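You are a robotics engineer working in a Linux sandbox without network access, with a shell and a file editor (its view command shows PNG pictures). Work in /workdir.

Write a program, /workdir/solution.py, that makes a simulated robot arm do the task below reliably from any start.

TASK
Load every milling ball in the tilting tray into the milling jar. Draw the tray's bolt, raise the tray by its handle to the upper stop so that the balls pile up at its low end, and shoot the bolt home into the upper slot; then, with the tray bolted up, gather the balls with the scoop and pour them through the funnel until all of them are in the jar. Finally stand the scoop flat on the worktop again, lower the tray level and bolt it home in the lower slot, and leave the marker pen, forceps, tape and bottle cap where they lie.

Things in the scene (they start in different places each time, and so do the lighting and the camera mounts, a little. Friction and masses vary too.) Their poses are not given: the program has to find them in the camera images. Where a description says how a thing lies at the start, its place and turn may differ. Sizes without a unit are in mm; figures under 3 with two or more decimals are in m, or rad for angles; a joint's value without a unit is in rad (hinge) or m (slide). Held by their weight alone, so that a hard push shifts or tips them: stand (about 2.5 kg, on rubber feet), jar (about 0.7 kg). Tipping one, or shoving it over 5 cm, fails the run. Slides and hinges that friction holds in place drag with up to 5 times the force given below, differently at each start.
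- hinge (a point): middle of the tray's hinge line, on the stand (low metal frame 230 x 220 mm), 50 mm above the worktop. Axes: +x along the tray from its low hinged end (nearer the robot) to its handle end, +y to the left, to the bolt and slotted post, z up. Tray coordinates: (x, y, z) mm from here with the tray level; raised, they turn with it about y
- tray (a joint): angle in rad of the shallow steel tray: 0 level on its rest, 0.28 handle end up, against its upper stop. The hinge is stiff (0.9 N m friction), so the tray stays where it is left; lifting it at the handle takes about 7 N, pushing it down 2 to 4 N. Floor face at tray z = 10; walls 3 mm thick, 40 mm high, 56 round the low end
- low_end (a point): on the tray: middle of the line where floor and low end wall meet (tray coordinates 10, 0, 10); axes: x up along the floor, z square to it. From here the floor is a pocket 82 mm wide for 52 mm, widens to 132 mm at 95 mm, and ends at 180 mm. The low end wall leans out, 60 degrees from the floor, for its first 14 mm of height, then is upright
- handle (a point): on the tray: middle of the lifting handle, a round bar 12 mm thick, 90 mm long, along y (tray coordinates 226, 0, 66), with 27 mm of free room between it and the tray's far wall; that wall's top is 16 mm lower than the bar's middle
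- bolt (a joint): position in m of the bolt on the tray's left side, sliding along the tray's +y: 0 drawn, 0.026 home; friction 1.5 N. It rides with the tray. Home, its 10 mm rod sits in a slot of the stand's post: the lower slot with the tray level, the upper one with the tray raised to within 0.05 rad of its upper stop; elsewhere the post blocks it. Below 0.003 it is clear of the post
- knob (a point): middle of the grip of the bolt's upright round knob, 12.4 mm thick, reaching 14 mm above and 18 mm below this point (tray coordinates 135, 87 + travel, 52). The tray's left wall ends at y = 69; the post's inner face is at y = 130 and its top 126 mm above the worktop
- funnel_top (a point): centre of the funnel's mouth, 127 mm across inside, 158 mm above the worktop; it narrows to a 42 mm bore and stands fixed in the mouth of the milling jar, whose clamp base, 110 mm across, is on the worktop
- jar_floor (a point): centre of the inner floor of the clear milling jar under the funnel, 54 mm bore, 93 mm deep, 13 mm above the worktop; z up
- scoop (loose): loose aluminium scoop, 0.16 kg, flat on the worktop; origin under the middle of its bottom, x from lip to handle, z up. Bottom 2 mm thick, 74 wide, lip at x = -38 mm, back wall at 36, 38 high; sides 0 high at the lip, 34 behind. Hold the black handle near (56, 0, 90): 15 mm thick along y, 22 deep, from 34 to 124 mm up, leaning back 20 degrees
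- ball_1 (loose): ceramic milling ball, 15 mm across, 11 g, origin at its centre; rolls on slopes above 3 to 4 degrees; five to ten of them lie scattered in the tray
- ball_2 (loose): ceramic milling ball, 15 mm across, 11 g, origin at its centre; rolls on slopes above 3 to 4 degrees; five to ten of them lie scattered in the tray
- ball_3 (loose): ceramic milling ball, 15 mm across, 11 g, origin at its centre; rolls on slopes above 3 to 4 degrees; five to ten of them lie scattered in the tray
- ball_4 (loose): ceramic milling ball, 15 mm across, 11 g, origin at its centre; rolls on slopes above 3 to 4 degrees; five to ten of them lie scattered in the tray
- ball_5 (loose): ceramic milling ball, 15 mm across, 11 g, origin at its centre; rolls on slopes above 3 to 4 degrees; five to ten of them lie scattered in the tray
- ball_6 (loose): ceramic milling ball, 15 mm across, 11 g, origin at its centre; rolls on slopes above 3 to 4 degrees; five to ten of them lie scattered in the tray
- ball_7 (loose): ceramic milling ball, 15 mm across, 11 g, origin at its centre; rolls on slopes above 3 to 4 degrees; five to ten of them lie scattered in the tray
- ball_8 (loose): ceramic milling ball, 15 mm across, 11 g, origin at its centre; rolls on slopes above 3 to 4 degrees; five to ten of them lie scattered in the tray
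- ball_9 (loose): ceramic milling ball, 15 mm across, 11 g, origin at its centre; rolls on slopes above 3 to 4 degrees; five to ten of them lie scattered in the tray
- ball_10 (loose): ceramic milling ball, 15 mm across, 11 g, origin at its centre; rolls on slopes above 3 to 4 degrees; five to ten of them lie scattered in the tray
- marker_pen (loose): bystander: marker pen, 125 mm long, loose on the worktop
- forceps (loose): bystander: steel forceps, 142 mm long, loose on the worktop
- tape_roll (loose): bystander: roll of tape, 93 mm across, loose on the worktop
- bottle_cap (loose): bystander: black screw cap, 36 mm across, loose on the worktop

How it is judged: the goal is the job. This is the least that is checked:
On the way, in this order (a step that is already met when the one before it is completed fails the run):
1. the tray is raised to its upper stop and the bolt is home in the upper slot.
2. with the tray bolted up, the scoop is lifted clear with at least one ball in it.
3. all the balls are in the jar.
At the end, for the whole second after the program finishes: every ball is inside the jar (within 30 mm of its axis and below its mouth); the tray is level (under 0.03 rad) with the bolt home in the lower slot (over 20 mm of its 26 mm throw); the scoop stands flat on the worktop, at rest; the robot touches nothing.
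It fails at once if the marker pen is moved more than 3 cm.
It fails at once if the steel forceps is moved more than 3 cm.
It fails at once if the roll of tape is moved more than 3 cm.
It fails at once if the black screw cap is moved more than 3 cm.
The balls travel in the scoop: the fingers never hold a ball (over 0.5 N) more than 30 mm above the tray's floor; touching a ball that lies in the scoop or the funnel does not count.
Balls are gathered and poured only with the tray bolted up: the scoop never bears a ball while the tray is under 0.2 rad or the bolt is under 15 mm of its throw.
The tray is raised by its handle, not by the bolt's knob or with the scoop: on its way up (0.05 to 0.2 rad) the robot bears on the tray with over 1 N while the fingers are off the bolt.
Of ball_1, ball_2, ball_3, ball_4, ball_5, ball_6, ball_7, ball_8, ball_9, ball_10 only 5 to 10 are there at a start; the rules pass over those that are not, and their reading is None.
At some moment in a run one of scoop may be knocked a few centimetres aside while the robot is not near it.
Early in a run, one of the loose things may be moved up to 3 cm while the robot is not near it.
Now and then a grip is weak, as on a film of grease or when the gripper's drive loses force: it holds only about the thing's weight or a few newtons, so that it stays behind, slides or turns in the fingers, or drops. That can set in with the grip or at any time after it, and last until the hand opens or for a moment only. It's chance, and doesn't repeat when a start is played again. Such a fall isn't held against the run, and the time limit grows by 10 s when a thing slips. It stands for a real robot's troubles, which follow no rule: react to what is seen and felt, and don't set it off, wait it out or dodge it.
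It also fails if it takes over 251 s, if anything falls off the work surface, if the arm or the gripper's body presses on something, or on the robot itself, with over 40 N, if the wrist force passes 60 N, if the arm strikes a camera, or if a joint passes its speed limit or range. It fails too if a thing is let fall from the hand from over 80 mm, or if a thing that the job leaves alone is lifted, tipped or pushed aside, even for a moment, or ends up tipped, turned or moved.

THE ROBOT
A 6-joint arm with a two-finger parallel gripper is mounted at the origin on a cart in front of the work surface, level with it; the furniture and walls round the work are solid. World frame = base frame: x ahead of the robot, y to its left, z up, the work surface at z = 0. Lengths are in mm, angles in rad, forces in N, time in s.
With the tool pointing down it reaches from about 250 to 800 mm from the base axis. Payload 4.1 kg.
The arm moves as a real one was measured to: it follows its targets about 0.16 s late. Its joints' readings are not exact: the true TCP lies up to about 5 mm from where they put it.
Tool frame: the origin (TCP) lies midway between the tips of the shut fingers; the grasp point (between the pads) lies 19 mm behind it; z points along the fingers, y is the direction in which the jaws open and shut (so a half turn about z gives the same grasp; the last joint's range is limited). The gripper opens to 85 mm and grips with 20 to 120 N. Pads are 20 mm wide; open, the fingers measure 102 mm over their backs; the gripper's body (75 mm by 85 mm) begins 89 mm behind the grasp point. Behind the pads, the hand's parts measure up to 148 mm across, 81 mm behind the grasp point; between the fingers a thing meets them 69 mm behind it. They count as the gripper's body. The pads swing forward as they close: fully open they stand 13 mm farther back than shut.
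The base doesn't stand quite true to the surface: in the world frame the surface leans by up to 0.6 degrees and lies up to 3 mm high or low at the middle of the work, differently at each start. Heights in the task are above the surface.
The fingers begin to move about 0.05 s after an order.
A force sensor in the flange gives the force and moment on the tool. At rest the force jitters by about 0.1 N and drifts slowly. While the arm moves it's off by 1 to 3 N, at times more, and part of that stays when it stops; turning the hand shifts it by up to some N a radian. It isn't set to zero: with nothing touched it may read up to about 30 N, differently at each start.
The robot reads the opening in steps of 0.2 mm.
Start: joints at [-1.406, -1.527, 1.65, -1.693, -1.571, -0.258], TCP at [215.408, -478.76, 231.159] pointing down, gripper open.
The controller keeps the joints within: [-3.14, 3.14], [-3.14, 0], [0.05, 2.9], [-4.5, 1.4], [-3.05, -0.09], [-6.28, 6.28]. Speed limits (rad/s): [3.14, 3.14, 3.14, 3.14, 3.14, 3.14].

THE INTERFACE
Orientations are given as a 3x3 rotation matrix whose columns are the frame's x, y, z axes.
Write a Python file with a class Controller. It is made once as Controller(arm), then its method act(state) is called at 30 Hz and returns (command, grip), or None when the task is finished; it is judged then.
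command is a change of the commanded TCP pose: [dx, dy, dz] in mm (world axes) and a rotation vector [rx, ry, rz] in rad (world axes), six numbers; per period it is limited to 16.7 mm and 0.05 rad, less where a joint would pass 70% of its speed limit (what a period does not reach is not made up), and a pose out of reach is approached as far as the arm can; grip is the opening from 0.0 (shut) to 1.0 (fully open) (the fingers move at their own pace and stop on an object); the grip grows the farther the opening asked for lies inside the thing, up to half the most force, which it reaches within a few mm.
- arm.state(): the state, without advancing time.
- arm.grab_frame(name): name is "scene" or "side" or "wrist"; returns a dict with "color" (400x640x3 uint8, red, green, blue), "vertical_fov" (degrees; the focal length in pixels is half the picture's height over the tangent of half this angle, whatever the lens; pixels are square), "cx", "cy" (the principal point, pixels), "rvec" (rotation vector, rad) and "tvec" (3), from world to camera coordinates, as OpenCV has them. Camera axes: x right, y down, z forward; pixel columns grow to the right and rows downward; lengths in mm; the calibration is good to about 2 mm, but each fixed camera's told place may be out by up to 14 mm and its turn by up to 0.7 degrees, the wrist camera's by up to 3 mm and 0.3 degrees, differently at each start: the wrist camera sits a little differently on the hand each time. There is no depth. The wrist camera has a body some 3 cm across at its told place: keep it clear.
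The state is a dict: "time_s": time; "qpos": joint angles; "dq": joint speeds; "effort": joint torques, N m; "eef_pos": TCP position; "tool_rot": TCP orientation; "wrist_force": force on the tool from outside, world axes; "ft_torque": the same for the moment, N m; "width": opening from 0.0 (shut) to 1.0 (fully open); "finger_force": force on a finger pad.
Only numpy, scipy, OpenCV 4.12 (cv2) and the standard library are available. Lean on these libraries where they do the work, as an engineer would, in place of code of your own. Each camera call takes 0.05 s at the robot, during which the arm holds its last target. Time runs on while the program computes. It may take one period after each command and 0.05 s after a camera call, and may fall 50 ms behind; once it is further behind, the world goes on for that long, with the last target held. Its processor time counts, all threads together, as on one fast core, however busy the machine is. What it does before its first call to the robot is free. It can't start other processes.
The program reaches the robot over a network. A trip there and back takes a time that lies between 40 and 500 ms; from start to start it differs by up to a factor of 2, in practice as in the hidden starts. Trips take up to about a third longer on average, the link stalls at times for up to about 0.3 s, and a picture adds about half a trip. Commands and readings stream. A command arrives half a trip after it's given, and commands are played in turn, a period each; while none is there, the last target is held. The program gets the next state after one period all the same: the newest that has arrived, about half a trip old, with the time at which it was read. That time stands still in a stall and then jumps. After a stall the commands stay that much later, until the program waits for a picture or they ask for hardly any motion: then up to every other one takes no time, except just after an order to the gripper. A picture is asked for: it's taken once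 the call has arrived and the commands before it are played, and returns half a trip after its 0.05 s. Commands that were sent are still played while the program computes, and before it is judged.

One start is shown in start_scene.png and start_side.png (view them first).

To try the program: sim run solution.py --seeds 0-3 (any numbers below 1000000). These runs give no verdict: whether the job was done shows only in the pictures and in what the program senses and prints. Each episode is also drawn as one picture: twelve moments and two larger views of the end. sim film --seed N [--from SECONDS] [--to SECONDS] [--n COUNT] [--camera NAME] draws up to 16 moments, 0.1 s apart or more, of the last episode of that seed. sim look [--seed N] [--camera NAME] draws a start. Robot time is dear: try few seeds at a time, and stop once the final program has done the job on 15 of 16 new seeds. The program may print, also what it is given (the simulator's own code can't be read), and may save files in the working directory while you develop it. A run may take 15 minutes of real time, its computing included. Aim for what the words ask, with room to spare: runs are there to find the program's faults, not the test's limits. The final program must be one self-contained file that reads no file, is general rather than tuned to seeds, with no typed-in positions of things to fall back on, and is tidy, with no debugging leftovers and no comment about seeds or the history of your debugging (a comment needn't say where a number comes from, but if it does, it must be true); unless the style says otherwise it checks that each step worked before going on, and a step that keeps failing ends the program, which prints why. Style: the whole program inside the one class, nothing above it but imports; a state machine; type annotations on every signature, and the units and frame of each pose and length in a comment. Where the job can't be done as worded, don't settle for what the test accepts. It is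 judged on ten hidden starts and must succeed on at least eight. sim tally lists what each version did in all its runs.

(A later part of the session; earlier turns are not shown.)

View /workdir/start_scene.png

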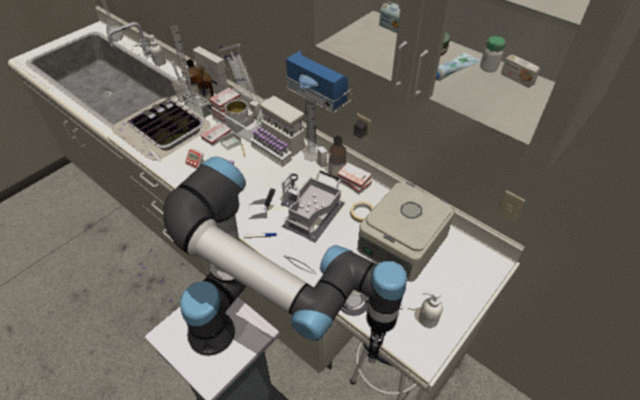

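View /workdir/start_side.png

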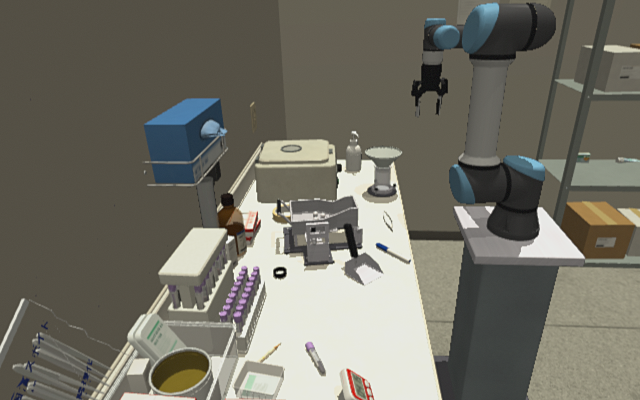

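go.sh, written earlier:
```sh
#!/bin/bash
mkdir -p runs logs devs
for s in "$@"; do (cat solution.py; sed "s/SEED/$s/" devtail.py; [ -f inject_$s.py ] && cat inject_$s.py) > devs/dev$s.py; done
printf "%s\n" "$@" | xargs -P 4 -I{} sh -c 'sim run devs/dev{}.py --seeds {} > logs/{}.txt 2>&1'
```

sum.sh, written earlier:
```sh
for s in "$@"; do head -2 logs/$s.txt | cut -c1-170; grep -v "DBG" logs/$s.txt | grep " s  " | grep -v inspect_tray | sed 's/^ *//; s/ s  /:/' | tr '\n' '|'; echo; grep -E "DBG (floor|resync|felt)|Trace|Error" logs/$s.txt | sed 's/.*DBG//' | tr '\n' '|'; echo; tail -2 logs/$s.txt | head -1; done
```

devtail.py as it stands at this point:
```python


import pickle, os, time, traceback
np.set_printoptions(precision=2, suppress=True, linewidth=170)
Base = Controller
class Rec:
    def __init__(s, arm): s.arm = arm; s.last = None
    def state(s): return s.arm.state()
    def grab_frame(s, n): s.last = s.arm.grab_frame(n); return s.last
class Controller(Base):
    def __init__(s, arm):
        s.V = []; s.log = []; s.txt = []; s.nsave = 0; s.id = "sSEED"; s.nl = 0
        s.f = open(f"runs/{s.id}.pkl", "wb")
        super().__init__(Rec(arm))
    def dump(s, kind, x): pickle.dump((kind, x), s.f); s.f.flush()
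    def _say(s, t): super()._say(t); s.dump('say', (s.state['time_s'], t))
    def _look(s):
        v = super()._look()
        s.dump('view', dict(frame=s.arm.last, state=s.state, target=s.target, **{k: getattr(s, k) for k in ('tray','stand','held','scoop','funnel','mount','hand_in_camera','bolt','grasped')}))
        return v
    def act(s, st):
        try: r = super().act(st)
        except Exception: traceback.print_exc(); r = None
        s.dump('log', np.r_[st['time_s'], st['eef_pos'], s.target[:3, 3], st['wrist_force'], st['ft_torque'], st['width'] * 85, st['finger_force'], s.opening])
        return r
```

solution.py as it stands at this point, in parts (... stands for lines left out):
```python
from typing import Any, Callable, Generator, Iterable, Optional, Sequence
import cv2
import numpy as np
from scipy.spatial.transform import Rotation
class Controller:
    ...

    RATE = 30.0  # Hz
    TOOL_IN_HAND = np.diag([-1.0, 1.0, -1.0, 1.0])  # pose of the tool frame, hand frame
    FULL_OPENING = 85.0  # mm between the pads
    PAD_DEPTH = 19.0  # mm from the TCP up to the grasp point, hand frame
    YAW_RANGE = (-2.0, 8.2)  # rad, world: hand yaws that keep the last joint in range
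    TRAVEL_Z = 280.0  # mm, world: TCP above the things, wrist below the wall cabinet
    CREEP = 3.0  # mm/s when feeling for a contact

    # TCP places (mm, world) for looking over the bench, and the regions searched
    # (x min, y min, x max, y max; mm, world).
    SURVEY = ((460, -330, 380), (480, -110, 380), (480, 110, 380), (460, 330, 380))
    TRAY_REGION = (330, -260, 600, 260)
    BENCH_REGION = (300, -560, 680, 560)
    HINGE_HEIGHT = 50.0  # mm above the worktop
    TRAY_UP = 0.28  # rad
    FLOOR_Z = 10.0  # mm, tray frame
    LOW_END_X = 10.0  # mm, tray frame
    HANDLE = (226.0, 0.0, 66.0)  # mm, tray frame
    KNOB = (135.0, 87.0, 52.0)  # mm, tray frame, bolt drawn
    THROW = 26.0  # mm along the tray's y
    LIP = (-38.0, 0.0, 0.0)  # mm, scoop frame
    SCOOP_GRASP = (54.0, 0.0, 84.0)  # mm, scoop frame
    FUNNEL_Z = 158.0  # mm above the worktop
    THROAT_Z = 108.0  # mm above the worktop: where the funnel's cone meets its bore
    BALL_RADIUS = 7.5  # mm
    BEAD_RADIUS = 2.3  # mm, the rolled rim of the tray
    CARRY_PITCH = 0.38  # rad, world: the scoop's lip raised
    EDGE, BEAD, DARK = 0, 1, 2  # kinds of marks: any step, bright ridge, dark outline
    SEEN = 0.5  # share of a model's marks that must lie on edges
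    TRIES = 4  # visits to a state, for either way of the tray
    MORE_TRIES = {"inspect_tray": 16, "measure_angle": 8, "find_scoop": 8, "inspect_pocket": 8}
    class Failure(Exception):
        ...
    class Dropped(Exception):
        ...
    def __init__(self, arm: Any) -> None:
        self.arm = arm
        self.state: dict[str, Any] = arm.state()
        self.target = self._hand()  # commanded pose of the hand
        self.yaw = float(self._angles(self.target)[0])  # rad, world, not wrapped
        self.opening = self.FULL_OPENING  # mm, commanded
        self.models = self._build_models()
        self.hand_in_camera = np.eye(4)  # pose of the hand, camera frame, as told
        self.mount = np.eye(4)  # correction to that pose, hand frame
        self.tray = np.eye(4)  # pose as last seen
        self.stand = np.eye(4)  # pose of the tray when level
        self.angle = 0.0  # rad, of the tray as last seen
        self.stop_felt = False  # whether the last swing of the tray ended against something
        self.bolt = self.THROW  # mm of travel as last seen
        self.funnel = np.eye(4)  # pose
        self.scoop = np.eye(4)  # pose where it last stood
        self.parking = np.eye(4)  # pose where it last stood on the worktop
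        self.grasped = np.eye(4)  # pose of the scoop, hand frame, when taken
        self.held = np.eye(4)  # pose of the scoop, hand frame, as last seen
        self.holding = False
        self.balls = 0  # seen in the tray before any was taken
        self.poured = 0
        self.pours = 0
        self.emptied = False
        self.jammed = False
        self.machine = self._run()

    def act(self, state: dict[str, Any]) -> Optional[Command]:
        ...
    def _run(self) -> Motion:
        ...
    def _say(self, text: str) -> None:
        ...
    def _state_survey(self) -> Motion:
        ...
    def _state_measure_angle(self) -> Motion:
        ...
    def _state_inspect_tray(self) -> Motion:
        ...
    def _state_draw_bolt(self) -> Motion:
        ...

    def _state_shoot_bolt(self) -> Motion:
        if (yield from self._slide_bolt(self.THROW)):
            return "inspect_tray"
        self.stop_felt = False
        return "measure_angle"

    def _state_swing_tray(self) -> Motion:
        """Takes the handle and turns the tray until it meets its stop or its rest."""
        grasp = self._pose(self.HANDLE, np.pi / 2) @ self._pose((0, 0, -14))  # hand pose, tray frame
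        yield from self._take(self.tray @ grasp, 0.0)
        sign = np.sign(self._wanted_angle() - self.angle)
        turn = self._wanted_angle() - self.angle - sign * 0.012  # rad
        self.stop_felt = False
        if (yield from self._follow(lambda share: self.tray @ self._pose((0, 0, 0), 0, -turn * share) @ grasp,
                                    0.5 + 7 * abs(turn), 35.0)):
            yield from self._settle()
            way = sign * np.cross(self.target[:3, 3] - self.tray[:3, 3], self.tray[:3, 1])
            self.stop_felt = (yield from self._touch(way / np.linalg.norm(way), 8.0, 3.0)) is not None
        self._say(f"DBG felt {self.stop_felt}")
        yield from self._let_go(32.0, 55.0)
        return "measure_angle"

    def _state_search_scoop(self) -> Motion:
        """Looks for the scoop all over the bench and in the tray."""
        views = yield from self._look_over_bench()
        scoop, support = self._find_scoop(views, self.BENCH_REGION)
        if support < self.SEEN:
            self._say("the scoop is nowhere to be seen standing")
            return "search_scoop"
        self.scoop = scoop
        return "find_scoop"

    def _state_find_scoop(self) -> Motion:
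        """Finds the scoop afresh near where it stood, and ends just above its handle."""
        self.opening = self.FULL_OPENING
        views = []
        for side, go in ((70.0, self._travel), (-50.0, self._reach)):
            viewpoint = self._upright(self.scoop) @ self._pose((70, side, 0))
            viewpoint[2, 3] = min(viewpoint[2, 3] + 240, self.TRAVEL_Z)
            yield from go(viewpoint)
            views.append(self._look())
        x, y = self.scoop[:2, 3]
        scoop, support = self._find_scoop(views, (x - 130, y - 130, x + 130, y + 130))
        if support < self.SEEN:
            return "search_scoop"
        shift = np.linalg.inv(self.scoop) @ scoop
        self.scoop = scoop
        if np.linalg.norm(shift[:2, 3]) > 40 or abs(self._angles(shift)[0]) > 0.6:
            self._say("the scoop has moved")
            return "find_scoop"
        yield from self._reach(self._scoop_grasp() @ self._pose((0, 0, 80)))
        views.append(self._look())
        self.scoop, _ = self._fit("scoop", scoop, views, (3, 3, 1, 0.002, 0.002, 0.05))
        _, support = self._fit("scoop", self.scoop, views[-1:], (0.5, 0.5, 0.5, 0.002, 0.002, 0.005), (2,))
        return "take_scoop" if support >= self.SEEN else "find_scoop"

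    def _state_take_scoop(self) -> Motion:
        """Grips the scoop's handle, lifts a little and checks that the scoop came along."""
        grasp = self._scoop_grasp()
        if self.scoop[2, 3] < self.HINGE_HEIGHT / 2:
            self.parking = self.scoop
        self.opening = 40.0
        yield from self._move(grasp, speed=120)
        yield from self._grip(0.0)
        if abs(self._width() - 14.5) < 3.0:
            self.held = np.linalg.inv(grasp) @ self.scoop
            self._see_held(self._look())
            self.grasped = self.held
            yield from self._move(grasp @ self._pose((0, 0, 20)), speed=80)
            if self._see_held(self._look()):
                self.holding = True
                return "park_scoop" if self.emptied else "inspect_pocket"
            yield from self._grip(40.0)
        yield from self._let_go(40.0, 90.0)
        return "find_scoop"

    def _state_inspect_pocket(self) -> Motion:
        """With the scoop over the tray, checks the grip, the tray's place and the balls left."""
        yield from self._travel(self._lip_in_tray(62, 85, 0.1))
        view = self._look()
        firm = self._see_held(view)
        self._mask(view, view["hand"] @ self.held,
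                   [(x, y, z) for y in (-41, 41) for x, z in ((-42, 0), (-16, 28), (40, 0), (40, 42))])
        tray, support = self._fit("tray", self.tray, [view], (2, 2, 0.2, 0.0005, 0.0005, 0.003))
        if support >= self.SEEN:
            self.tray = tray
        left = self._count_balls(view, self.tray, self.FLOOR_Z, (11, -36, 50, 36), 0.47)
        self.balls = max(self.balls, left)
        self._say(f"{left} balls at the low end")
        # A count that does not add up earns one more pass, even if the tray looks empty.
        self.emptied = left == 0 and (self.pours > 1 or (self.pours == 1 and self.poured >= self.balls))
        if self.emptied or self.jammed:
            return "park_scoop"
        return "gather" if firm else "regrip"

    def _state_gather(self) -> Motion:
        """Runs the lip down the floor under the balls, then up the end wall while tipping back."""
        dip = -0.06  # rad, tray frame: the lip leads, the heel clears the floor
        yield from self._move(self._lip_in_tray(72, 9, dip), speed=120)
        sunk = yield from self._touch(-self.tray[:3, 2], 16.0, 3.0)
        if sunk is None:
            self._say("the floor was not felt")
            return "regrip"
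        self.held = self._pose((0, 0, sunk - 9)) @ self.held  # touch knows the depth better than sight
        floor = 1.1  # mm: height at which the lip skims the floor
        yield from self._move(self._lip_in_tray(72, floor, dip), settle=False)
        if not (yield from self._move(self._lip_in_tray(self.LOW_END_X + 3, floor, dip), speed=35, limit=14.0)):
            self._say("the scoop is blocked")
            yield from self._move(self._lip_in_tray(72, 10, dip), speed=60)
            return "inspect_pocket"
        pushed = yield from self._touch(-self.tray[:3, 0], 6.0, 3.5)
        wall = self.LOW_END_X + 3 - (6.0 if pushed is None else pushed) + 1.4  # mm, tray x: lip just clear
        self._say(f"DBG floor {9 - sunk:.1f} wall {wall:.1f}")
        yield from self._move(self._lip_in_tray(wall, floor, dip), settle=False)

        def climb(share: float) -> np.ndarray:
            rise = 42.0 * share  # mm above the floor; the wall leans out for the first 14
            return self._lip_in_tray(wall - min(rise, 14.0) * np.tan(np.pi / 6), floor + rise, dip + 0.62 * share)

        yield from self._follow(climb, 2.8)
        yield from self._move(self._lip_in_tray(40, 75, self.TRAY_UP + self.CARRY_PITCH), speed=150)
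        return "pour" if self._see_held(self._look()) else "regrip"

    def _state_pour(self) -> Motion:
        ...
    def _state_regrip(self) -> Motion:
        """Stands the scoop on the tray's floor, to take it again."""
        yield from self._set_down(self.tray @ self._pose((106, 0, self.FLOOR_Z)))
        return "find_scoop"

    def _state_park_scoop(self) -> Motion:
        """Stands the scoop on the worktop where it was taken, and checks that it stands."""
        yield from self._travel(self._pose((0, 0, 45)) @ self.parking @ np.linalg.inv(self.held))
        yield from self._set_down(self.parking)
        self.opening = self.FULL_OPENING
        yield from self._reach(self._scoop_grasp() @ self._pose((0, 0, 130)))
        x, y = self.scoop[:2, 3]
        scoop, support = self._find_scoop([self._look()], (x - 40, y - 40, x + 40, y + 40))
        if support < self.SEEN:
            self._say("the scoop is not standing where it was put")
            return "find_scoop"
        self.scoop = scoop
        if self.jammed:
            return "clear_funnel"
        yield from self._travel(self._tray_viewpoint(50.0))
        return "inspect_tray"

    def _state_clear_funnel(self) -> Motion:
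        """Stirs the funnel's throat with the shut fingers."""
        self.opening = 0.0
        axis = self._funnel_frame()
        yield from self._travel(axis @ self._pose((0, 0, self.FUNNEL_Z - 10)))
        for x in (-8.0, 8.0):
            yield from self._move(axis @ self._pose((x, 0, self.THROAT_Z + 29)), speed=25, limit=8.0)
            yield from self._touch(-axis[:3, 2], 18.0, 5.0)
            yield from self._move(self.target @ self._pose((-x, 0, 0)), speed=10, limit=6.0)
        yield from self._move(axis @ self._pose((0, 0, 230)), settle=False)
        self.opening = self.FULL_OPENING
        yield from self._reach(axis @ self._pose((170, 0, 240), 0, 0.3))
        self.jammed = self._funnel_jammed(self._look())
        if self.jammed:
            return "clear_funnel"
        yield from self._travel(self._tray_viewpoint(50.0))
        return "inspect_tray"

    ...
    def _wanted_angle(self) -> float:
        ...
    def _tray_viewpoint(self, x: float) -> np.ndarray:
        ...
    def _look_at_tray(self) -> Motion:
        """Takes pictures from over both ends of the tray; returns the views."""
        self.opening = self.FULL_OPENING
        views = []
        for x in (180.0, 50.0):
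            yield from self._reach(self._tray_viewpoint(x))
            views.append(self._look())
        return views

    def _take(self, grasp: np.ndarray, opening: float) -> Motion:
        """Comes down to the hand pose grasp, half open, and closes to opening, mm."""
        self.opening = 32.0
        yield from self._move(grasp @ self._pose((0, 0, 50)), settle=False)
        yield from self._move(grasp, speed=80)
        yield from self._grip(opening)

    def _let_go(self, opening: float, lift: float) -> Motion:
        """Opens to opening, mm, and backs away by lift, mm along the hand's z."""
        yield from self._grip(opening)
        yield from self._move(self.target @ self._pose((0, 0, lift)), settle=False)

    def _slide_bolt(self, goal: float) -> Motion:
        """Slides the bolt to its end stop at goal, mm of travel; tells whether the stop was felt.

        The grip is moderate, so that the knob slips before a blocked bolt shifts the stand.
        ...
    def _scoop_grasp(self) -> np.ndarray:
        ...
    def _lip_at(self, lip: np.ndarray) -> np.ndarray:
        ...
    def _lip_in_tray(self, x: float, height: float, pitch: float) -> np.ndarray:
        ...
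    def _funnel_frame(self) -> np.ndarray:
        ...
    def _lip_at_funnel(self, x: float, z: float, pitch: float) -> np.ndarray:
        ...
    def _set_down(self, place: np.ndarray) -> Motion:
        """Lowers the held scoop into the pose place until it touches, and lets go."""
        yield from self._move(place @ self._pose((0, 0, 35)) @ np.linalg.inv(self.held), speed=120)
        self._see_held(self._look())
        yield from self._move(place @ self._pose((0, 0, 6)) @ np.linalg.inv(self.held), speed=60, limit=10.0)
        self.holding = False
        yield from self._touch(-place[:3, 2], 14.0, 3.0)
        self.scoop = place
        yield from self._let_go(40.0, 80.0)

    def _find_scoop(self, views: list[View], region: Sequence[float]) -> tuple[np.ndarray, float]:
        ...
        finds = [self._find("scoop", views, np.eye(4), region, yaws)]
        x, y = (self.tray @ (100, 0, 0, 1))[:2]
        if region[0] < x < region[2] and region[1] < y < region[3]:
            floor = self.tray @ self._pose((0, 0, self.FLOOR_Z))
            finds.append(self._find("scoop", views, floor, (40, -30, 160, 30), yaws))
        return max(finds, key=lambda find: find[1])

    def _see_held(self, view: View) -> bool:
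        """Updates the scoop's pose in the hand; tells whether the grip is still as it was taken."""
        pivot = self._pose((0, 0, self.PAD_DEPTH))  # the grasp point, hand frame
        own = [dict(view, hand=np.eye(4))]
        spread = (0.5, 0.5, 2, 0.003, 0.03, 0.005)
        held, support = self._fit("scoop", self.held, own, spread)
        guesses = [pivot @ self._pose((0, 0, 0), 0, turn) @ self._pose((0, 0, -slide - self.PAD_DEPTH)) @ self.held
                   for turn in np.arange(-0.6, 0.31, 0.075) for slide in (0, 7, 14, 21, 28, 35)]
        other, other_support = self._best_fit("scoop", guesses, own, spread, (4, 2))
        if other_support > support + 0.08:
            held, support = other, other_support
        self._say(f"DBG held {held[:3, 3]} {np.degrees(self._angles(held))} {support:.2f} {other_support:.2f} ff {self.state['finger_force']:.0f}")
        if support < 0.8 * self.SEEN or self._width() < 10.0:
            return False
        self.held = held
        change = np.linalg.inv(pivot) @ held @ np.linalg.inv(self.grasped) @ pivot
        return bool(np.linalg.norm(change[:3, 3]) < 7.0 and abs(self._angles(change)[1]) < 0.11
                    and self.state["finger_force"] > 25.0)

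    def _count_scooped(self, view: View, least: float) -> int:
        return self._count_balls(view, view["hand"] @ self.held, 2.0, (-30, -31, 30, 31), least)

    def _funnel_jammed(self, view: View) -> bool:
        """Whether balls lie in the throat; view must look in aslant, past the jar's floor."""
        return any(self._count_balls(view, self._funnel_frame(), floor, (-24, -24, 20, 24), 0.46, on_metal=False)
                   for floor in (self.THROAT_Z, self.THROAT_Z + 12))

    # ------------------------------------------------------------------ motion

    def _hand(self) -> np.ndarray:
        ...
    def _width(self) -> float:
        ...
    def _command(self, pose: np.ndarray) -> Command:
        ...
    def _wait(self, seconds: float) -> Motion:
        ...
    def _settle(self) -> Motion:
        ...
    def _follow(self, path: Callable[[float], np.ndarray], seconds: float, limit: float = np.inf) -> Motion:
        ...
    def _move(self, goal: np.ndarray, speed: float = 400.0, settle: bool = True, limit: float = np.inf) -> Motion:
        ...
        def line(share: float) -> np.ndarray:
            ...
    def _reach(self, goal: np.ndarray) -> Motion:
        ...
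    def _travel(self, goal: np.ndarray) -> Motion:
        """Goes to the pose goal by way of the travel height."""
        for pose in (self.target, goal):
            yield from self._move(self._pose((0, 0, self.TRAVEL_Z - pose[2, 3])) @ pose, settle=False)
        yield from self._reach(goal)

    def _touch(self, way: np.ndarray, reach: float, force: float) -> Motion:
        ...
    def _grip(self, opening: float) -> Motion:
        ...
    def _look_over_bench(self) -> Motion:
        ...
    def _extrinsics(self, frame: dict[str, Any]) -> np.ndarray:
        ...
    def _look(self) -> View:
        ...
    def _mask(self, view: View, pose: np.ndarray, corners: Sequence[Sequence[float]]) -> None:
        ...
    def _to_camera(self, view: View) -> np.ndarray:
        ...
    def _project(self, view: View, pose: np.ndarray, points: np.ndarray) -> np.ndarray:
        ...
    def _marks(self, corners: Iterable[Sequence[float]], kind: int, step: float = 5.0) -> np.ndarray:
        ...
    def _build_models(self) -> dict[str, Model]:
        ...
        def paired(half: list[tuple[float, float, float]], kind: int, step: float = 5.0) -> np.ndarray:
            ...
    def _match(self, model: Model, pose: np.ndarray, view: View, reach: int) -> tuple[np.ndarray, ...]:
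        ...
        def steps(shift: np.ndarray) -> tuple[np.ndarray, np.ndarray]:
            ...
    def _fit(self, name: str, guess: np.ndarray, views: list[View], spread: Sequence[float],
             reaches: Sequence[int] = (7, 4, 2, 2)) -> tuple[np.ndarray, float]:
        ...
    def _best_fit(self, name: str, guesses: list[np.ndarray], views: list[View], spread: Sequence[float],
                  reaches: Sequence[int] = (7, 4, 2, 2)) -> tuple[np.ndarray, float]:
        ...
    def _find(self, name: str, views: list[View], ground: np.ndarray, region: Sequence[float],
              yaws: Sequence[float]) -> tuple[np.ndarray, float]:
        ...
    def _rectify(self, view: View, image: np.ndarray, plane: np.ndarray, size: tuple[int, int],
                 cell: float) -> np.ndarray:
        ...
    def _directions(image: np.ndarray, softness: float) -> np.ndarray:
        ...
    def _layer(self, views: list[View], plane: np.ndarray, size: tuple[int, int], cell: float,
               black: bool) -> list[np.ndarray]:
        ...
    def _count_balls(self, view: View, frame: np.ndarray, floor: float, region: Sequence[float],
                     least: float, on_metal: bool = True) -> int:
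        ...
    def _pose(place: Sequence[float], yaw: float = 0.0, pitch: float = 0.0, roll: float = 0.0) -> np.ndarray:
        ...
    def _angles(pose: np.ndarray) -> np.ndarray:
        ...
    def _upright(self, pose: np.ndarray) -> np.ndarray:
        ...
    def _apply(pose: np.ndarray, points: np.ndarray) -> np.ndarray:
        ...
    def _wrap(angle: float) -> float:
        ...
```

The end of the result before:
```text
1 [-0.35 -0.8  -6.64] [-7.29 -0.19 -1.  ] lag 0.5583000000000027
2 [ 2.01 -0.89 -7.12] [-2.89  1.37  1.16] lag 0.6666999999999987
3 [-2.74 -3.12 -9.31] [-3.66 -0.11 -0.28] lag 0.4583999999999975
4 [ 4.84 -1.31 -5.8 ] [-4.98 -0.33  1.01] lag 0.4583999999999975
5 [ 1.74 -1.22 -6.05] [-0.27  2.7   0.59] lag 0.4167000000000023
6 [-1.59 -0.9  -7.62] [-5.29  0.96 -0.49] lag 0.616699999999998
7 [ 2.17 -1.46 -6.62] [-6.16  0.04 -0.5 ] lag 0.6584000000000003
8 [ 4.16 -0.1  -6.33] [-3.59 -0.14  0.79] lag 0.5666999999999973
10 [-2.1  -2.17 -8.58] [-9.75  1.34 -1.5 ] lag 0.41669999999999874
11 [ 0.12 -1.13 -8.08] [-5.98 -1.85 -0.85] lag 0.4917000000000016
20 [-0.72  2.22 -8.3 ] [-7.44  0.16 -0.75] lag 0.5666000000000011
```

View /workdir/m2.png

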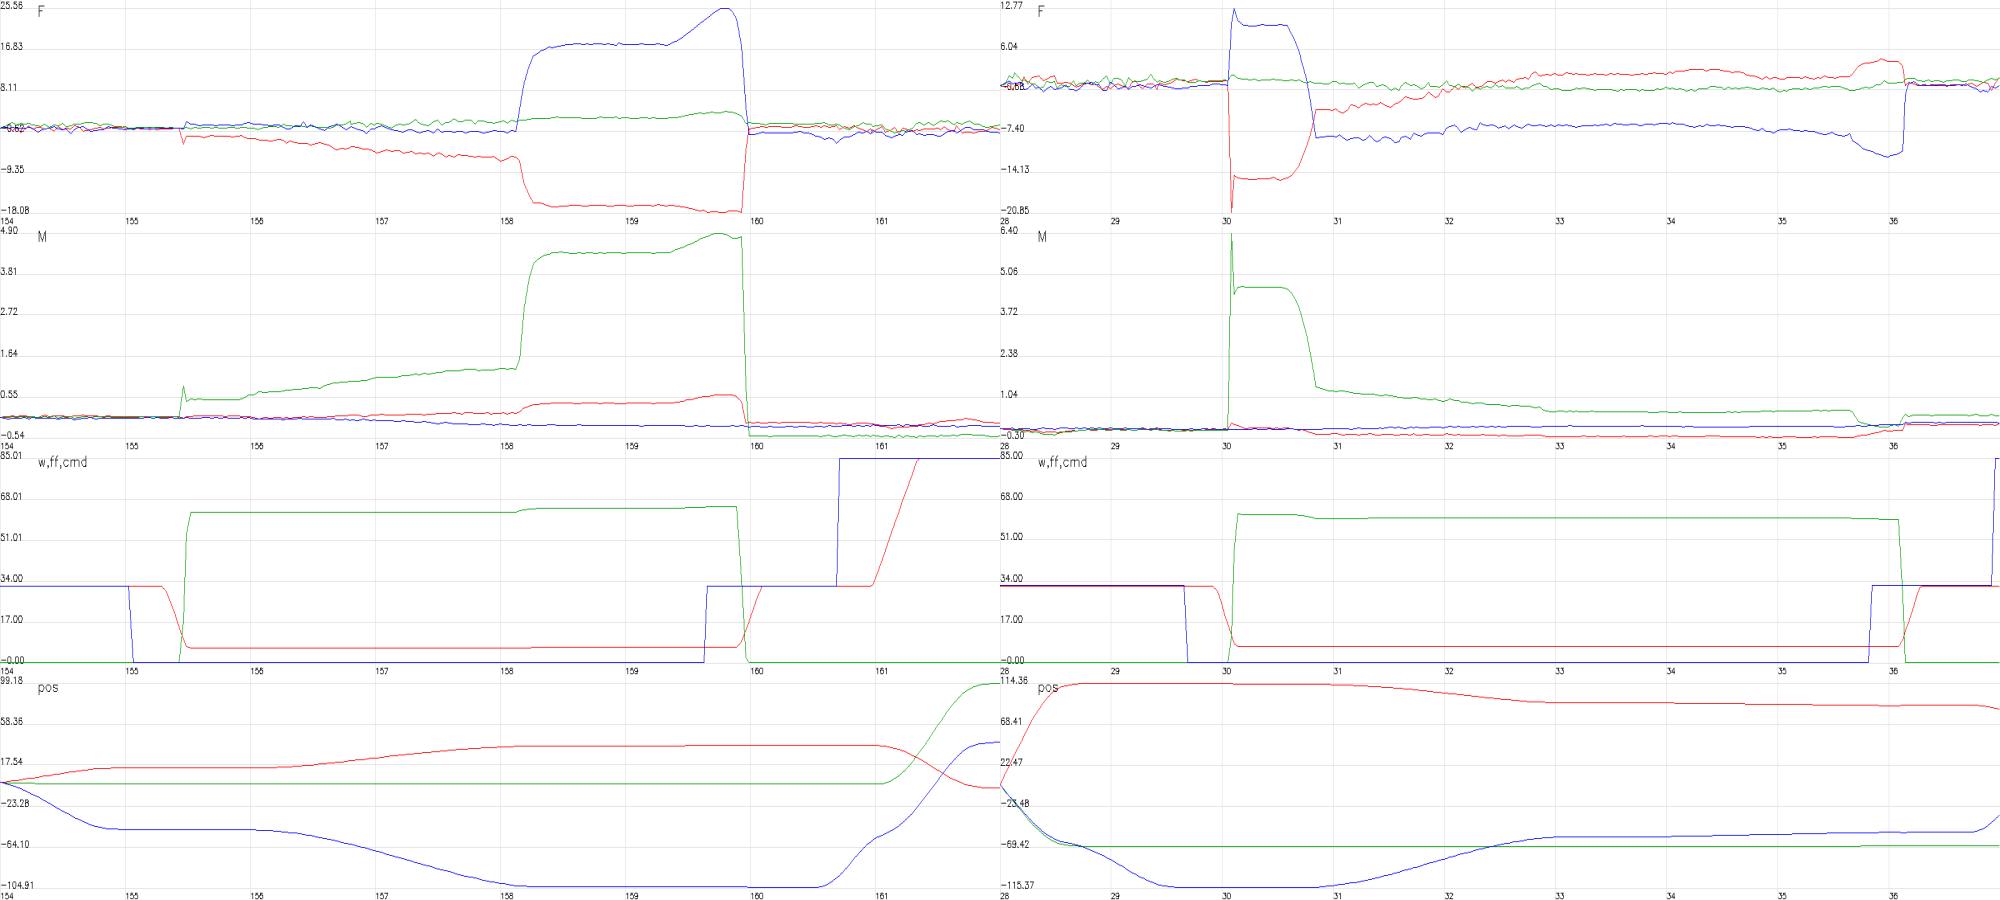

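```bash
cd /workdir; python3 - <<'E'
import re
s=open('solution.py').read()
def rep(a,b):
    global s
    assert s.count(a)==1,(s.count(a),a)
    s=s.replace(a,b)
def between(a,b,new):
    global s
    i=s.index(a);j=s.index(b,i);s=s[:i]+new+s[j:]
s=''.join(l for l in s.splitlines(True) if 'DBG' not in l and 'dbg' not in l)
between("    def _state_swing_tray","    def _state_search_scoop",'''    def _state_swing_tray(self) -> Motion:
        """Takes the handle and turns the tray until it meets its stop or its rest."""
        yield from self._take(self.tray @ self._pose(self.HANDLE, np.pi / 2) @ self._pose((0, 0, -14)), 0.0)
        grasp = np.linalg.inv(self.tray) @ self.target  # hand pose, tray frame
        sign = np.sign(self._wanted_angle() - self.angle)
        # The closing pads push the handle down a little; the last of the way is felt.
        turn = self._wanted_angle() - self.angle + 0.012 - sign * 0.018  # rad
        self.stop_felt = False
        if (yield from self._follow(lambda share: self.tray @ self._pose((0, 0, 0), 0, -turn * share) @ grasp,
                                    0.5 + 7 * abs(turn), 35.0)):
            yield from self._settle()
            way = sign * np.cross(self.target[:3, 3] - self.tray[:3, 3], self.tray[:3, 1])
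            self.stop_felt = (yield from self._touch(way / np.linalg.norm(way), 10.0, 3.0)) is not None
        yield from self._let_go(32.0, 55.0)
        return "measure_angle"

''')
between("    def _take(","    def _let_go",'''    def _take(self, grasp: np.ndarray, opening: float) -> Motion:
        """Comes down to the hand pose grasp, closes to opening (mm) and yields to any side load."""
        self.opening = 32.0
        yield from self._move(grasp @ self._pose((0, 0, 50)), settle=False)
        yield from self._move(grasp, speed=80)
        rest = self.state["wrist_force"]
        yield from self._grip(opening)
        load = (self.state["wrist_force"] - rest) @ grasp[:3, 1]  # N across the jaws
        yield from self._move(grasp @ self._pose((0, np.clip(load / self.JAW_STIFFNESS, -2, 2), 0)))

''')
rep("    CREEP = 3.0","    TRAVEL_REACH = 750.0  # mm from the base axis that the TCP may go at that height\n    JAW_STIFFNESS = 12.0  # N/mm, of a gripped part against a shift across the jaws\n    CREEP = 3.0")
rep('''        for pose in (self.target, goal):
            yield from self._move(self._pose((0, 0, self.TRAVEL_Z - pose[2, 3])) @ pose, settle=False)
        yield from self._reach(goal)
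''','''        for pose in self._way_up(self.target) + self._way_up(goal)[::-1]:
            yield from self._move(pose, settle=False)
        yield from self._reach(goal)

    def _way_up(self, pose: np.ndarray) -> list[np.ndarray]:
        """Hand poses from pose up to the travel height; far out, the upper part leads inwards."""
        top = self._aloft(pose, self.TRAVEL_Z)
        if np.hypot(*pose[:2, 3]) <= self.TRAVEL_REACH:
            return [top]
        return [self._pose((0, 0, max(190 - pose[2, 3], 0))) @ pose, top]

    def _aloft(self, pose: np.ndarray, z: float) -> np.ndarray:
        """The hand pose raised to z (mm, world) and drawn in to where the arm reaches up there."""
        raised = pose.copy()
        raised[:2, 3] *= min(1.0, self.TRAVEL_REACH / np.hypot(*pose[:2, 3]))
        raised[2, 3] = z
        return raised
''')
rep('''            viewpoint = self._upright(self.scoop) @ self._pose((70, side, 0))
            viewpoint[2, 3] = min(viewpoint[2, 3] + 240, self.TRAVEL_Z)
            yield from go(viewpoint)
''','''            yield from go(self._aloft(self._upright(self.scoop) @ self._pose((70, side, 0)), height))
''')
rep('''        views = []
        for side, go in''','''        height = min(self.scoop[2, 3] + 240, self.TRAVEL_Z)  # mm, world
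        views = []
        for side, go in''')
between('''        if abs(self._width() - 14.5)''',"    def _state_inspect_pocket",'''        if abs(self._width() - 14.5) > 3.0:
            self._say("the handle is not between the pads")
            yield from self._let_go(40.0, 90.0)
            return "find_scoop"
        self.held = np.linalg.inv(grasp) @ self.scoop
        self._see_held(self._look())
        yield from self._move(grasp @ self._pose((0, 0, 20)), speed=80)
        if not self._see_held(self._look()):
            yield from self._set_down(self.scoop)
            return "find_scoop"
        self.holding = True
        return "park_scoop" if self.emptied else "inspect_pocket"

''')
rep('''        if self.emptied or self.jammed:
            return "park_scoop"
        return "gather" if firm else "regrip"
''','''        if not firm:
            return "regrip"
        return "park_scoop" if self.emptied or self.jammed else "gather"
''')
rep('''        yield from self._set_down(self.tray @ self._pose((106, 0, self.FLOOR_Z)))
''','''        place = self.tray @ self._pose((106, 0, self.FLOOR_Z))
        yield from self._move(place @ self._pose((0, 0, 30)) @ np.linalg.inv(self.held), speed=150)
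        self._see_held(self._look())
        yield from self._set_down(place)
''')
rep('''        yield from self._set_down(self.parking)
''','''        self._see_held(self._look())
        yield from self._set_down(self.parking)
''')
rep('''        yield from self._move(place @ self._pose((0, 0, 35)) @ np.linalg.inv(self.held), speed=120)
        self._see_held(self._look())
        yield from self._move(place @ self._pose((0, 0, 6)) @ np.linalg.inv(self.held), speed=60, limit=10.0)
        self.holding = False
        yield from self._touch(-place[:3, 2], 14.0, 3.0)
''','''        self.holding = False
        above = place @ self._pose((0, 0, 7)) @ np.linalg.inv(self.held)
        if (yield from self._move(above, speed=60, limit=10.0)) and self._width() > 6.0:
            yield from self._touch(-place[:3, 2], 15.0, 3.0)
''')
between('''        for x in (-8.0, 8.0):''','''        yield from self._move(axis @ self._pose((0, 0, 230))''','''        yield from self._move(axis @ self._pose((0, 0, self.THROAT_Z + 8)), speed=12, limit=5.0)
        for x in (7.0, -14.0):
            yield from self._move(self.target @ self._pose((x, 0, 0)), speed=12, settle=False, limit=5.0)
''')
between("    def _see_held","    def _count_scooped",'''    def _see_held(self, view: View) -> bool:
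        """Updates the scoop's pose in the hand; tells whether the grip is firm and has not slipped."""
        pivot = self._pose((0, 0, self.PAD_DEPTH))  # the grasp point, hand frame
        before = np.linalg.inv(pivot) @ self.held  # pose of the scoop from the grasp point
        own = [dict(view, hand=np.eye(4))]
        spread = (0.5, 0.5, 2, 0.003, 0.03, 0.005)
        held, support = self._fit("scoop", self.held, own, spread)
        guesses = [pivot @ self._pose((0, 0, 0), 0, turn) @ self._pose((0, 0, -slide)) @ before
                   for turn in np.arange(-0.6, 0.31, 0.075) for slide in range(0, 36, 7)]
        slipped, slipped_support = self._best_fit("scoop", guesses, own, spread, (4, 2))
        if slipped_support > support + 0.08:
            held, support = slipped, slipped_support
        if support < 0.8 * self.SEEN or self._width() < 10.0:
            self._say("the scoop does not show in the hand")
            return False
        self.held = held
        change = np.linalg.inv(pivot) @ held @ np.linalg.inv(before)
        slide, turn = np.linalg.norm(change[:3, 3]), abs(self._angles(change)[1])
        if slide > 9.0 or turn > 0.11 or self.state["finger_force"] < 25.0:
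            self._say(f"weak grip: slid {slide:.0f} mm, turned {turn:.2f} rad, {self.state['finger_force']:.0f} N")
            return False
        return True

''')
rep("        self.grasped = np.eye(4)  # pose of the scoop, hand frame, when taken\n","")
rep("        self.held = self._pose((0, 0, sunk - 9)) @ self.held  # touch knows the depth better than sight\n","        seen = self.held\n        self.held = self._pose((0, 0, sunk - 9)) @ seen  # touch knows the depth better than sight\n")
rep('''        return "pour" if self._see_held''','''        self.held = seen
        return "pour" if self._see_held''')
s=s.replace("36.5, ","37, ")
open('solution.py','w').write(s)
d=open('devtail.py').read().replace(",'grasped'","")
d+='''    def _see_held(s, v):
        r = super()._see_held(v); s._say(f"DBG held {s.held[:3,3]} {np.degrees(s._angles(s.held))} ff {s.state['finger_force']:.0f}"); return r
    def _touch(s, *a):
        r = yield from super()._touch(*a); s._say(f"DBG felt {a[1]}:{r if r is None else round(r,1)}"); return r
    def _find(s, *a):
        r = super()._find(*a); s._say(f"DBG {a[0]} {r[0][:3,3]} {np.degrees(s._angles(r[0]))} {r[1]:.2f}"); return r
'''
open('devtail.py','w').write(d)
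E
rm inject_*; 
(cat inj_base.py; echo "EVENTS=[('inspect_pocket',1,0.35,0.7,20)]") > inject_9.py
(cat inj_base.py; echo "EVENTS=[('gather',1,10.5,99,20),('swing_tray',1,4.0,99,13.5)]") > inject_12.py
(cat inj_base.py; echo "EVENTS=[('take_scoop',1,0,99,14.93),('inspect_pocket',2,2.0,99,14.85)]") > inject_14.py
cat > inject_5.py <<'E'

Dev = Controller
class Controller(Dev):
    once = 0
    def _funnel_jammed(s, v):
        r = super()._funnel_jammed(v); s.once += 1
        return r or s.once == 1
E
./go.sh 9 12 14 5; bash sum.sh 9 12 14 5; grep -E "INJECT|DBG held|DBG scoop" logs/{9,12,14}.txt | cut -c1-130
```

```text
seed 9: ran (159.18 s, 2.72 s of it while the program computed)
  peaks (forces smoothed over 0.04 s; joint_speed as a share of its limit): {'wrist_N': 12.72, 'joint_speed': 0.58}
0.0:survey|16.7:bolt at 25.3 mm|16.7:draw_bolt|25.8:bolt at 0.3 mm|25.8:swing_tray|35.2:measure_angle|38.0:tray at 0.281 rad|38.6:bolt at 0.6 mm|38.6:shoot_bolt|47.8:bolt at 26.2 mm|47.8:find_scoop|52.4:the scoop has moved|52.4:find_scoop|57.5:take_scoop|61.2:inspect_pocket|62.6:the scoop has dropped|62.6:search_scoop|72.1:find_scoop|77.9:take_scoop|81.4:inspect_pocket|84.9:6 balls at the low end|84.9:gather|99.0:pour|102.4:6 balls in the scoop|109.9:inspect_pocket|113.2:0 balls at the low end|113.2:park_scoop|126.7:bolt at 25.9 mm|126.7:draw_bolt|135.4:bolt at 0.2 mm|135.4:swing_tray|144.8:measure_angle|147.5:tray at 0.005 rad|148.1:bolt at 0.4 mm|148.1:shoot_bolt|157.6:bolt at 26.5 mm|157.6:done: counted 6 balls in the tray and 6 poured|
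 felt 5.0:2.1| felt 10.0:3.5| felt 5.0:3.0| felt 16.0:7.9| felt 6.0:5.0| felt 15.0:6.0| felt 5.0:2.6| felt 10.0:5.0| felt 5.0:2.9|
seed 9 drawn, picture: /workdir/pics/film_34_9.png
seed 12: ran (210.72 s, 3.2 s of it while the program computed)
  peaks (forces smoothed over 0.04 s; joint_speed as a share of its limit): {'wrist_N': 29.39, 'joint_speed': 0.66}
0.0:survey|16.2:bolt at 25.5 mm|16.2:draw_bolt|25.7:bolt at 0.8 mm|25.7:swing_tray|37.4:measure_angle|40.1:tray at 0.260 rad|40.8:bolt at 1.1 mm|40.8:swing_tray|50.3:measure_angle|53.0:tray at 0.267 rad|53.5:bolt at 0.6 mm|53.5:shoot_bolt|63.1:bolt at 25.5 mm|63.1:find_scoop|67.8:search_scoop|77.3:find_scoop|85.3:take_scoop|88.8:inspect_pocket|94.0:8 balls at the low end|94.0:gather|109.5:the scoop does not show in the hand|109.5:regrip|111.3:the scoop does not show in the hand|119.2:find_scoop|122.2:the scoop has moved|122.2:find_scoop|126.9:take_scoop|130.5:inspect_pocket|132.7:8 balls at the low end|132.7:gather|148.5:pour|152.2:9 balls in the scoop|159.8:inspect_pocket|163.2:0 balls at the low end|163.2:park_scoop|177.5:bolt at 25.4 mm|177.5:draw_bolt|187.1:bolt at 1.0 mm|187.1:swing_tray|195.8:measure_angle|198.6:tray at 0.008 rad|199.2:bolt at 0.9 mm|199.2:shoot_bolt|209.1:bolt at 27.1 mm|209.1:done: counted 8 balls in the tray and 9 poured|
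 felt 5.0:2.1| felt 10.0:None| felt 10.0:7.6| felt 5.0:3.6| felt 16.0:10.7| felt 6.0:None| felt 15.0:None| felt 16.0:11.4| felt 6.0:None| felt 15.0:3.8| felt 5.0:None| felt 10.0:0.1| felt 5.0:3.8|
seed 12 drawn, picture: /workdir/pics/film_32_12.png
seed 14: ran (221.73 s, 4.4 s of it while the program computed)
  peaks (forces smoothed over 0.04 s; joint_speed as a share of its limit): {'wrist_N': 17.97, 'joint_speed': 0.52}
0.0:survey|17.3:bolt at 26.2 mm|17.3:draw_bolt|26.6:bolt at 0.4 mm|26.6:swing_tray|36.4:measure_angle|39.1:tray at 0.255 rad|39.8:bolt at 0.6 mm|39.8:shoot_bolt|49.2:bolt at 26.2 mm|49.2:find_scoop|55.5:the scoop has moved|55.5:find_scoop|60.8:take_scoop|63.1:weak grip: slid 1 mm, turned 0.01 rad, 2 N|64.3:weak grip: slid 8 mm, turned 0.12 rad, 0 N|68.5:find_scoop|73.8:take_scoop|77.3:inspect_pocket|81.3:8 balls at the low end|81.3:gather|93.3:weak grip: slid 0 mm, turned 0.11 rad, 68 N|93.3:regrip|100.0:find_scoop|103.0:search_scoop|112.0:find_scoop|117.9:take_scoop|121.5:inspect_pocket|123.8:weak grip: slid 0 mm, turned 0.01 rad, 4 N|123.8:8 balls at the low end|123.8:regrip|125.2:weak grip: slid 0 mm, turned 0.01 rad, 3 N|131.0:find_scoop|134.1:the scoop has moved|134.1:find_scoop|139.0:take_scoop|142.6:inspect_pocket|144.9:5 balls at the low end|144.9:gather|159.6:pour|162.8:9 balls in the scoop|170.4:inspect_pocket|173.5:0 balls at the low end|173.5:park_scoop|189.3:bolt at 25.5 mm|189.3:draw_bolt|198.4:bolt at -0.4 mm|198.4:swing_tray|207.0:measure_angle|209.9:tray at 0.005 rad|210.4:bolt at 0.5 mm|210.4:shoot_bolt|220.1:bolt at 26.8 mm|220.1:done: counted 8 balls in the tray and 9 poured|
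 felt 5.0:2.0| felt 10.0:3.9| felt 5.0:3.0| felt 15.0:4.1| felt 16.0:1.1| felt 6.0:None| felt 15.0:6.2| felt 15.0:8.2| felt 16.0:9.2| felt 6.0:None| felt 15.0:7.2| felt 5.0:3.2| felt 10.0:2.6| felt 5.0:3.2|
seed 14 drawn, picture: /workdir/pics/film_33_14.png
seed 5: ran (155.4 s, 1.82 s of it while the program computed)
  peaks (forces smoothed over 0.04 s; joint_speed as a share of its limit): {'wrist_N': 17.66, 'joint_speed': 0.53}
0.0:survey|16.1:bolt at 23.8 mm|16.1:draw_bolt|25.1:bolt at 0.9 mm|25.1:swing_tray|34.4:measure_angle|37.2:tray at 0.286 rad|38.0:bolt at 0.7 mm|38.0:shoot_bolt|47.5:bolt at 27.2 mm|47.5:find_scoop|51.9:the scoop has moved|51.9:find_scoop|57.3:take_scoop|60.9:inspect_pocket|65.0:6 balls at the low end|65.0:gather|78.9:pour|82.9:6 balls in the scoop|90.5:inspect_pocket|94.4:0 balls at the low end|94.4:park_scoop|105.0:clear_funnel|121.9:bolt at 26.9 mm|121.9:draw_bolt|130.8:bolt at 0.0 mm|130.8:swing_tray|140.6:measure_angle|143.4:tray at 0.006 rad|144.0:bolt at 0.9 mm|144.0:shoot_bolt|153.8:bolt at 27.4 mm|153.8:done: counted 6 balls in the tray and 6 poured|
 felt 5.0:1.5| felt 10.0:2.9| felt 5.0:3.6| felt 16.0:7.8| felt 6.0:5.0| felt 15.0:6.4| felt 5.0:1.8| felt 10.0:4.7| felt 5.0:3.5|
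seed 5 drawn, picture: /workdir/pics/film_31_5.png
logs/9.txt:       9.7 s  DBG scoop [423.6  391.56  -3.16] [16.24 -0.02 -0.01] 0.85
logs/9.txt:      52.4 s  DBG scoop [388.86 355.36   0.01] [ 8.45 -0.04  0.03] 0.86
logs/9.txt:      56.1 s  DBG scoop [389.55 355.78  -0.24] [8.14 0.   0.02] 0.79
logs/9.txt:      59.9 s  DBG held [-53.88  -0.01 -63.62] [-0.01 -0.05  0.02] ff 60
logs/9.txt:      61.2 s  DBG held [-53.65  -0.01 -63.72] [ 0.03 -0.2   0.05] ff 60
logs/9.txt:    INJECT inspect_pocket 61.5667
logs/9.txt:      72.1 s  DBG scoop [389.59 356.06  -3.3 ] [ 6.61 -0.04 -0.03] 0.88
logs/9.txt:      72.1 s  DBG scoop [620.66  61.85 101.43] [-84.42   0.93  16.07] 0.24
logs/9.txt:      76.5 s  DBG scoop [389.03 354.29  -0.27] [ 7.7  -0.    0.03] 0.83
logs/9.txt:      80.1 s  DBG held [-53.91  -0.03 -63.67] [-0.01 -0.03  0.02] ff 60
logs/9.txt:      81.4 s  DBG held [-53.72  -0.03 -63.67] [ 0.02 -0.18  0.03] ff 59
logs/9.txt:      84.9 s  DBG held [-54.49   0.   -63.48] [-0.03  0.44  0.03] ff 59
logs/9.txt:      99.0 s  DBG held [-54.52   0.1  -62.82] [-0.08  0.67  0.07] ff 59
logs/9.txt:     102.4 s  DBG held [-54.52   0.11 -63.5 ] [-0.07  0.71  0.05] ff 59
logs/9.txt:     109.9 s  DBG held [-52.53   0.17 -64.72] [-0.07 -0.49  0.06] ff 65
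logs/9.txt:     113.2 s  DBG held [-52.44   0.1  -64.79] [-0.07 -0.5   0.03] ff 65
logs/9.txt:     116.7 s  DBG held [-51.93   0.05 -64.95] [-0.03 -0.86  0.04] ff 65
logs/9.txt:     122.8 s  DBG scoop [389.   354.75   1.28] [7.5  0.   0.01] 0.87
logs/12.txt:       9.8 s  DBG scoop [ 573.02 -369.59    5.5 ] [101.5    0.01  -0.  ] 0.27
logs/12.txt:    INJECT swing_tray 29.6833
logs/12.txt:      67.8 s  DBG scoop [ 569.44 -260.52   -0.09] [-105.08    0.01   -0.  ] 0.26
logs/12.txt:      77.3 s  DBG scoop [ 429.75 -179.38   -0.4 ] [130.97  -0.01  -0.02] 0.75
logs/12.txt:      77.3 s  DBG scoop [618.61  48.67  98.01] [-111.42    0.01   16.08] 0.28
logs/12.txt:      83.8 s  DBG scoop [ 428.96 -178.04   -0.69] [131.71   0.03  -0.02] 0.84
logs/12.txt:      87.4 s  DBG held [-54.4    0.05 -61.89] [-0.03  0.48  0.01] ff 59
logs/12.txt:      88.8 s  DBG held [-54.16   0.09 -61.93] [-0.05  0.36  0.02] ff 58
logs/12.txt:      94.0 s  DBG held [-54.62   0.13 -61.74] [-0.12  0.77  0.03] ff 58
logs/12.txt:    INJECT gather 104.5417
logs/12.txt:     109.5 s  DBG held [-54.62   0.13 -61.74] [-0.12  0.77  0.03] ff 0
logs/12.txt:     111.3 s  DBG held [-54.62   0.13 -61.74] [-0.12  0.77  0.03] ff 0
logs/12.txt:     122.2 s  DBG scoop [509.1   -7.18  -4.2 ] [70.46 -0.02 -0.  ] 0.40
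logs/12.txt:     122.2 s  DBG scoop [509.13  60.82  73.57] [-22.12 -16.02   0.22] 0.62
logs/12.txt:     125.4 s  DBG scoop [635.56 169.96  -1.74] [-141.76   -0.06   -0.03] 0.48
logs/12.txt:     125.4 s  DBG scoop [508.6   59.26  72.93] [-20.45 -16.04  -0.18] 0.70
logs/12.txt:     129.1 s  DBG held [-55.4    0.37 -61.87] [-0.11  1.16  0.05] ff 59
logs/12.txt:     130.5 s  DBG held [-53.18   0.44 -63.63] [-0.18 -0.33  0.08] ff 59
logs/12.txt:     132.7 s  DBG held [-54.17   0.12 -62.87] [-0.14  0.53 -0.01] ff 63
logs/12.txt:     148.5 s  DBG held [-55.61  -0.02 -61.77] [-0.08  1.71 -0.05] ff 64
logs/12.txt:     152.2 s  DBG held [-55.67  -0.05 -62.6 ] [-0.07  1.86 -0.08] ff 64
logs/12.txt:     159.8 s  DBG held [-52.41  -0.06 -64.38] [-0.07 -0.07 -0.1 ] ff 70
logs/12.txt:     163.2 s  DBG held [-52.08  -0.01 -64.41] [-0.1  -0.18 -0.11] ff 70
logs/12.txt:     168.6 s  DBG held [-51.65  -0.03 -64.69] [-0.04 -0.47 -0.1 ] ff 70
logs/12.txt:     174.2 s  DBG scoop [ 430.3  -177.87    3.32] [132.68   0.02  -0.02] 0.87
logs/14.txt:       9.9 s  DBG scoop [456.15 356.37  -4.32] [-44.05  -0.14   0.02] 0.80
logs/14.txt:      55.5 s  DBG scoop [467.65 308.88   1.41] [-50.48  -0.02   0.02] 0.81
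logs/14.txt:      59.3 s  DBG scoop [467.48 308.36   1.39] [-50.02  -0.03   0.04] 0.84
logs/14.txt:    INJECT take_scoop 62.5333
logs/14.txt:      63.1 s  DBG held [-54.45   0.15 -65.37] [-0.08  0.32  0.07] ff 2
logs/14.txt:      64.3 s  DBG held [-44.41   0.06 -78.77] [-0.18 -6.32  0.12] ff 0
logs/14.txt:      72.3 s  DBG scoop [468.36 307.7    1.49] [-50.07  -0.03   0.03] 0.85
logs/14.txt:      76.0 s  DBG held [-54.46   0.09 -65.47] [0.02 0.33 0.03] ff 60
logs/14.txt:      77.3 s  DBG held [-54.42   0.1  -65.61] [0.01 0.38 0.04] ff 59
logs/14.txt:      81.3 s  DBG held [-54.19   0.1  -65.63] [0.01 0.27 0.06] ff 59
logs/14.txt:      93.3 s  DBG held [-44.28   0.05 -71.44] [-0.06 -6.04  0.04] ff 68
logs/14.txt:      95.0 s  DBG held [-44.08  -0.07 -71.9 ] [-0.02 -5.91 -0.  ] ff 68
logs/14.txt:     103.0 s  DBG scoop [451.13  26.68  -0.85] [-150.1    -0.01    0.  ] 0.36
logs/14.txt:     103.0 s  DBG scoop [515.04  60.6   81.25] [ 21.2  -16.05   1.12] 0.48
logs/14.txt:     112.0 s  DBG scoop [ 605.22 -319.99    2.49] [157.11   0.05  -0.02] 0.26
logs/14.txt:     112.0 s  DBG scoop [518.75  54.03  76.64] [ 24.02 -16.02   0.32] 0.71
logs/14.txt:     116.4 s  DBG scoop [392.68 -10.02   0.05] [-150.23    0.      0.  ] 0.30
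logs/14.txt:     116.4 s  DBG scoop [518.1   55.39  78.89] [ 23.99 -16.08   0.34] 0.67
logs/14.txt:     120.2 s  DBG held [-54.03   0.14 -64.64] [-0.19  0.03  0.02] ff 59
logs/14.txt:     121.5 s  DBG held [-54.16   0.15 -64.38] [-0.23  0.14  0.  ] ff 59
logs/14.txt:    INJECT inspect_pocket 123.5083
logs/14.txt:     123.8 s  DBG held [-54.48   0.19 -63.99] [-0.36  0.45  0.07] ff 4
logs/14.txt:     125.2 s  DBG held [-53.96   0.11 -64.32] [-0.24  0.12  0.08] ff 3
logs/14.txt:     134.1 s  DBG scoop [442.11  22.99   1.16] [-151.55   -0.     -0.  ] 0.37
logs/14.txt:     134.1 s  DBG scoop [515.05  53.47  76.13] [ 26.11 -16.07  -0.23] 0.53
logs/14.txt:     137.4 s  DBG scoop [542.03 148.59  -1.31] [-96.01  -0.     0.02] 0.28
logs/14.txt:     137.4 s  DBG scoop [514.9   53.48  76.99] [ 25.77 -16.02  -0.14] 0.64
logs/14.txt:     141.2 s  DBG held [-54.72   0.13 -63.  ] [-0.14  0.62  0.03] ff 59
logs/14.txt:     142.6 s  DBG held [-53.89   0.28 -63.51] [-0.31  0.13  0.03] ff 59
logs/14.txt:     144.9 s  DBG held [-54.45   0.23 -62.97] [-0.33  0.64  0.01] ff 61
logs/14.txt:     159.6 s  DBG held [-54.25   0.29 -62.9 ] [-0.37  0.67  0.02] ff 61
logs/14.txt:     162.8 s  DBG held [-54.2    0.02 -63.45] [-0.19  0.68 -0.03] ff 61
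logs/14.txt:     170.4 s  DBG held [-50.91  -0.26 -64.9 ] [-0.   -1.33 -0.1 ] ff 68
logs/14.txt:     173.5 s  DBG held [-51.34  -0.17 -65.04] [-0.02 -0.99 -0.09] ff 68
logs/14.txt:     177.2 s  DBG held [-51.28  -0.06 -64.95] [-0.06 -0.89 -0.07] ff 68
logs/14.txt:     183.9 s  DBG scoop [468.77 308.1    1.3 ] [-50.63   0.     0.03] 0.87
```

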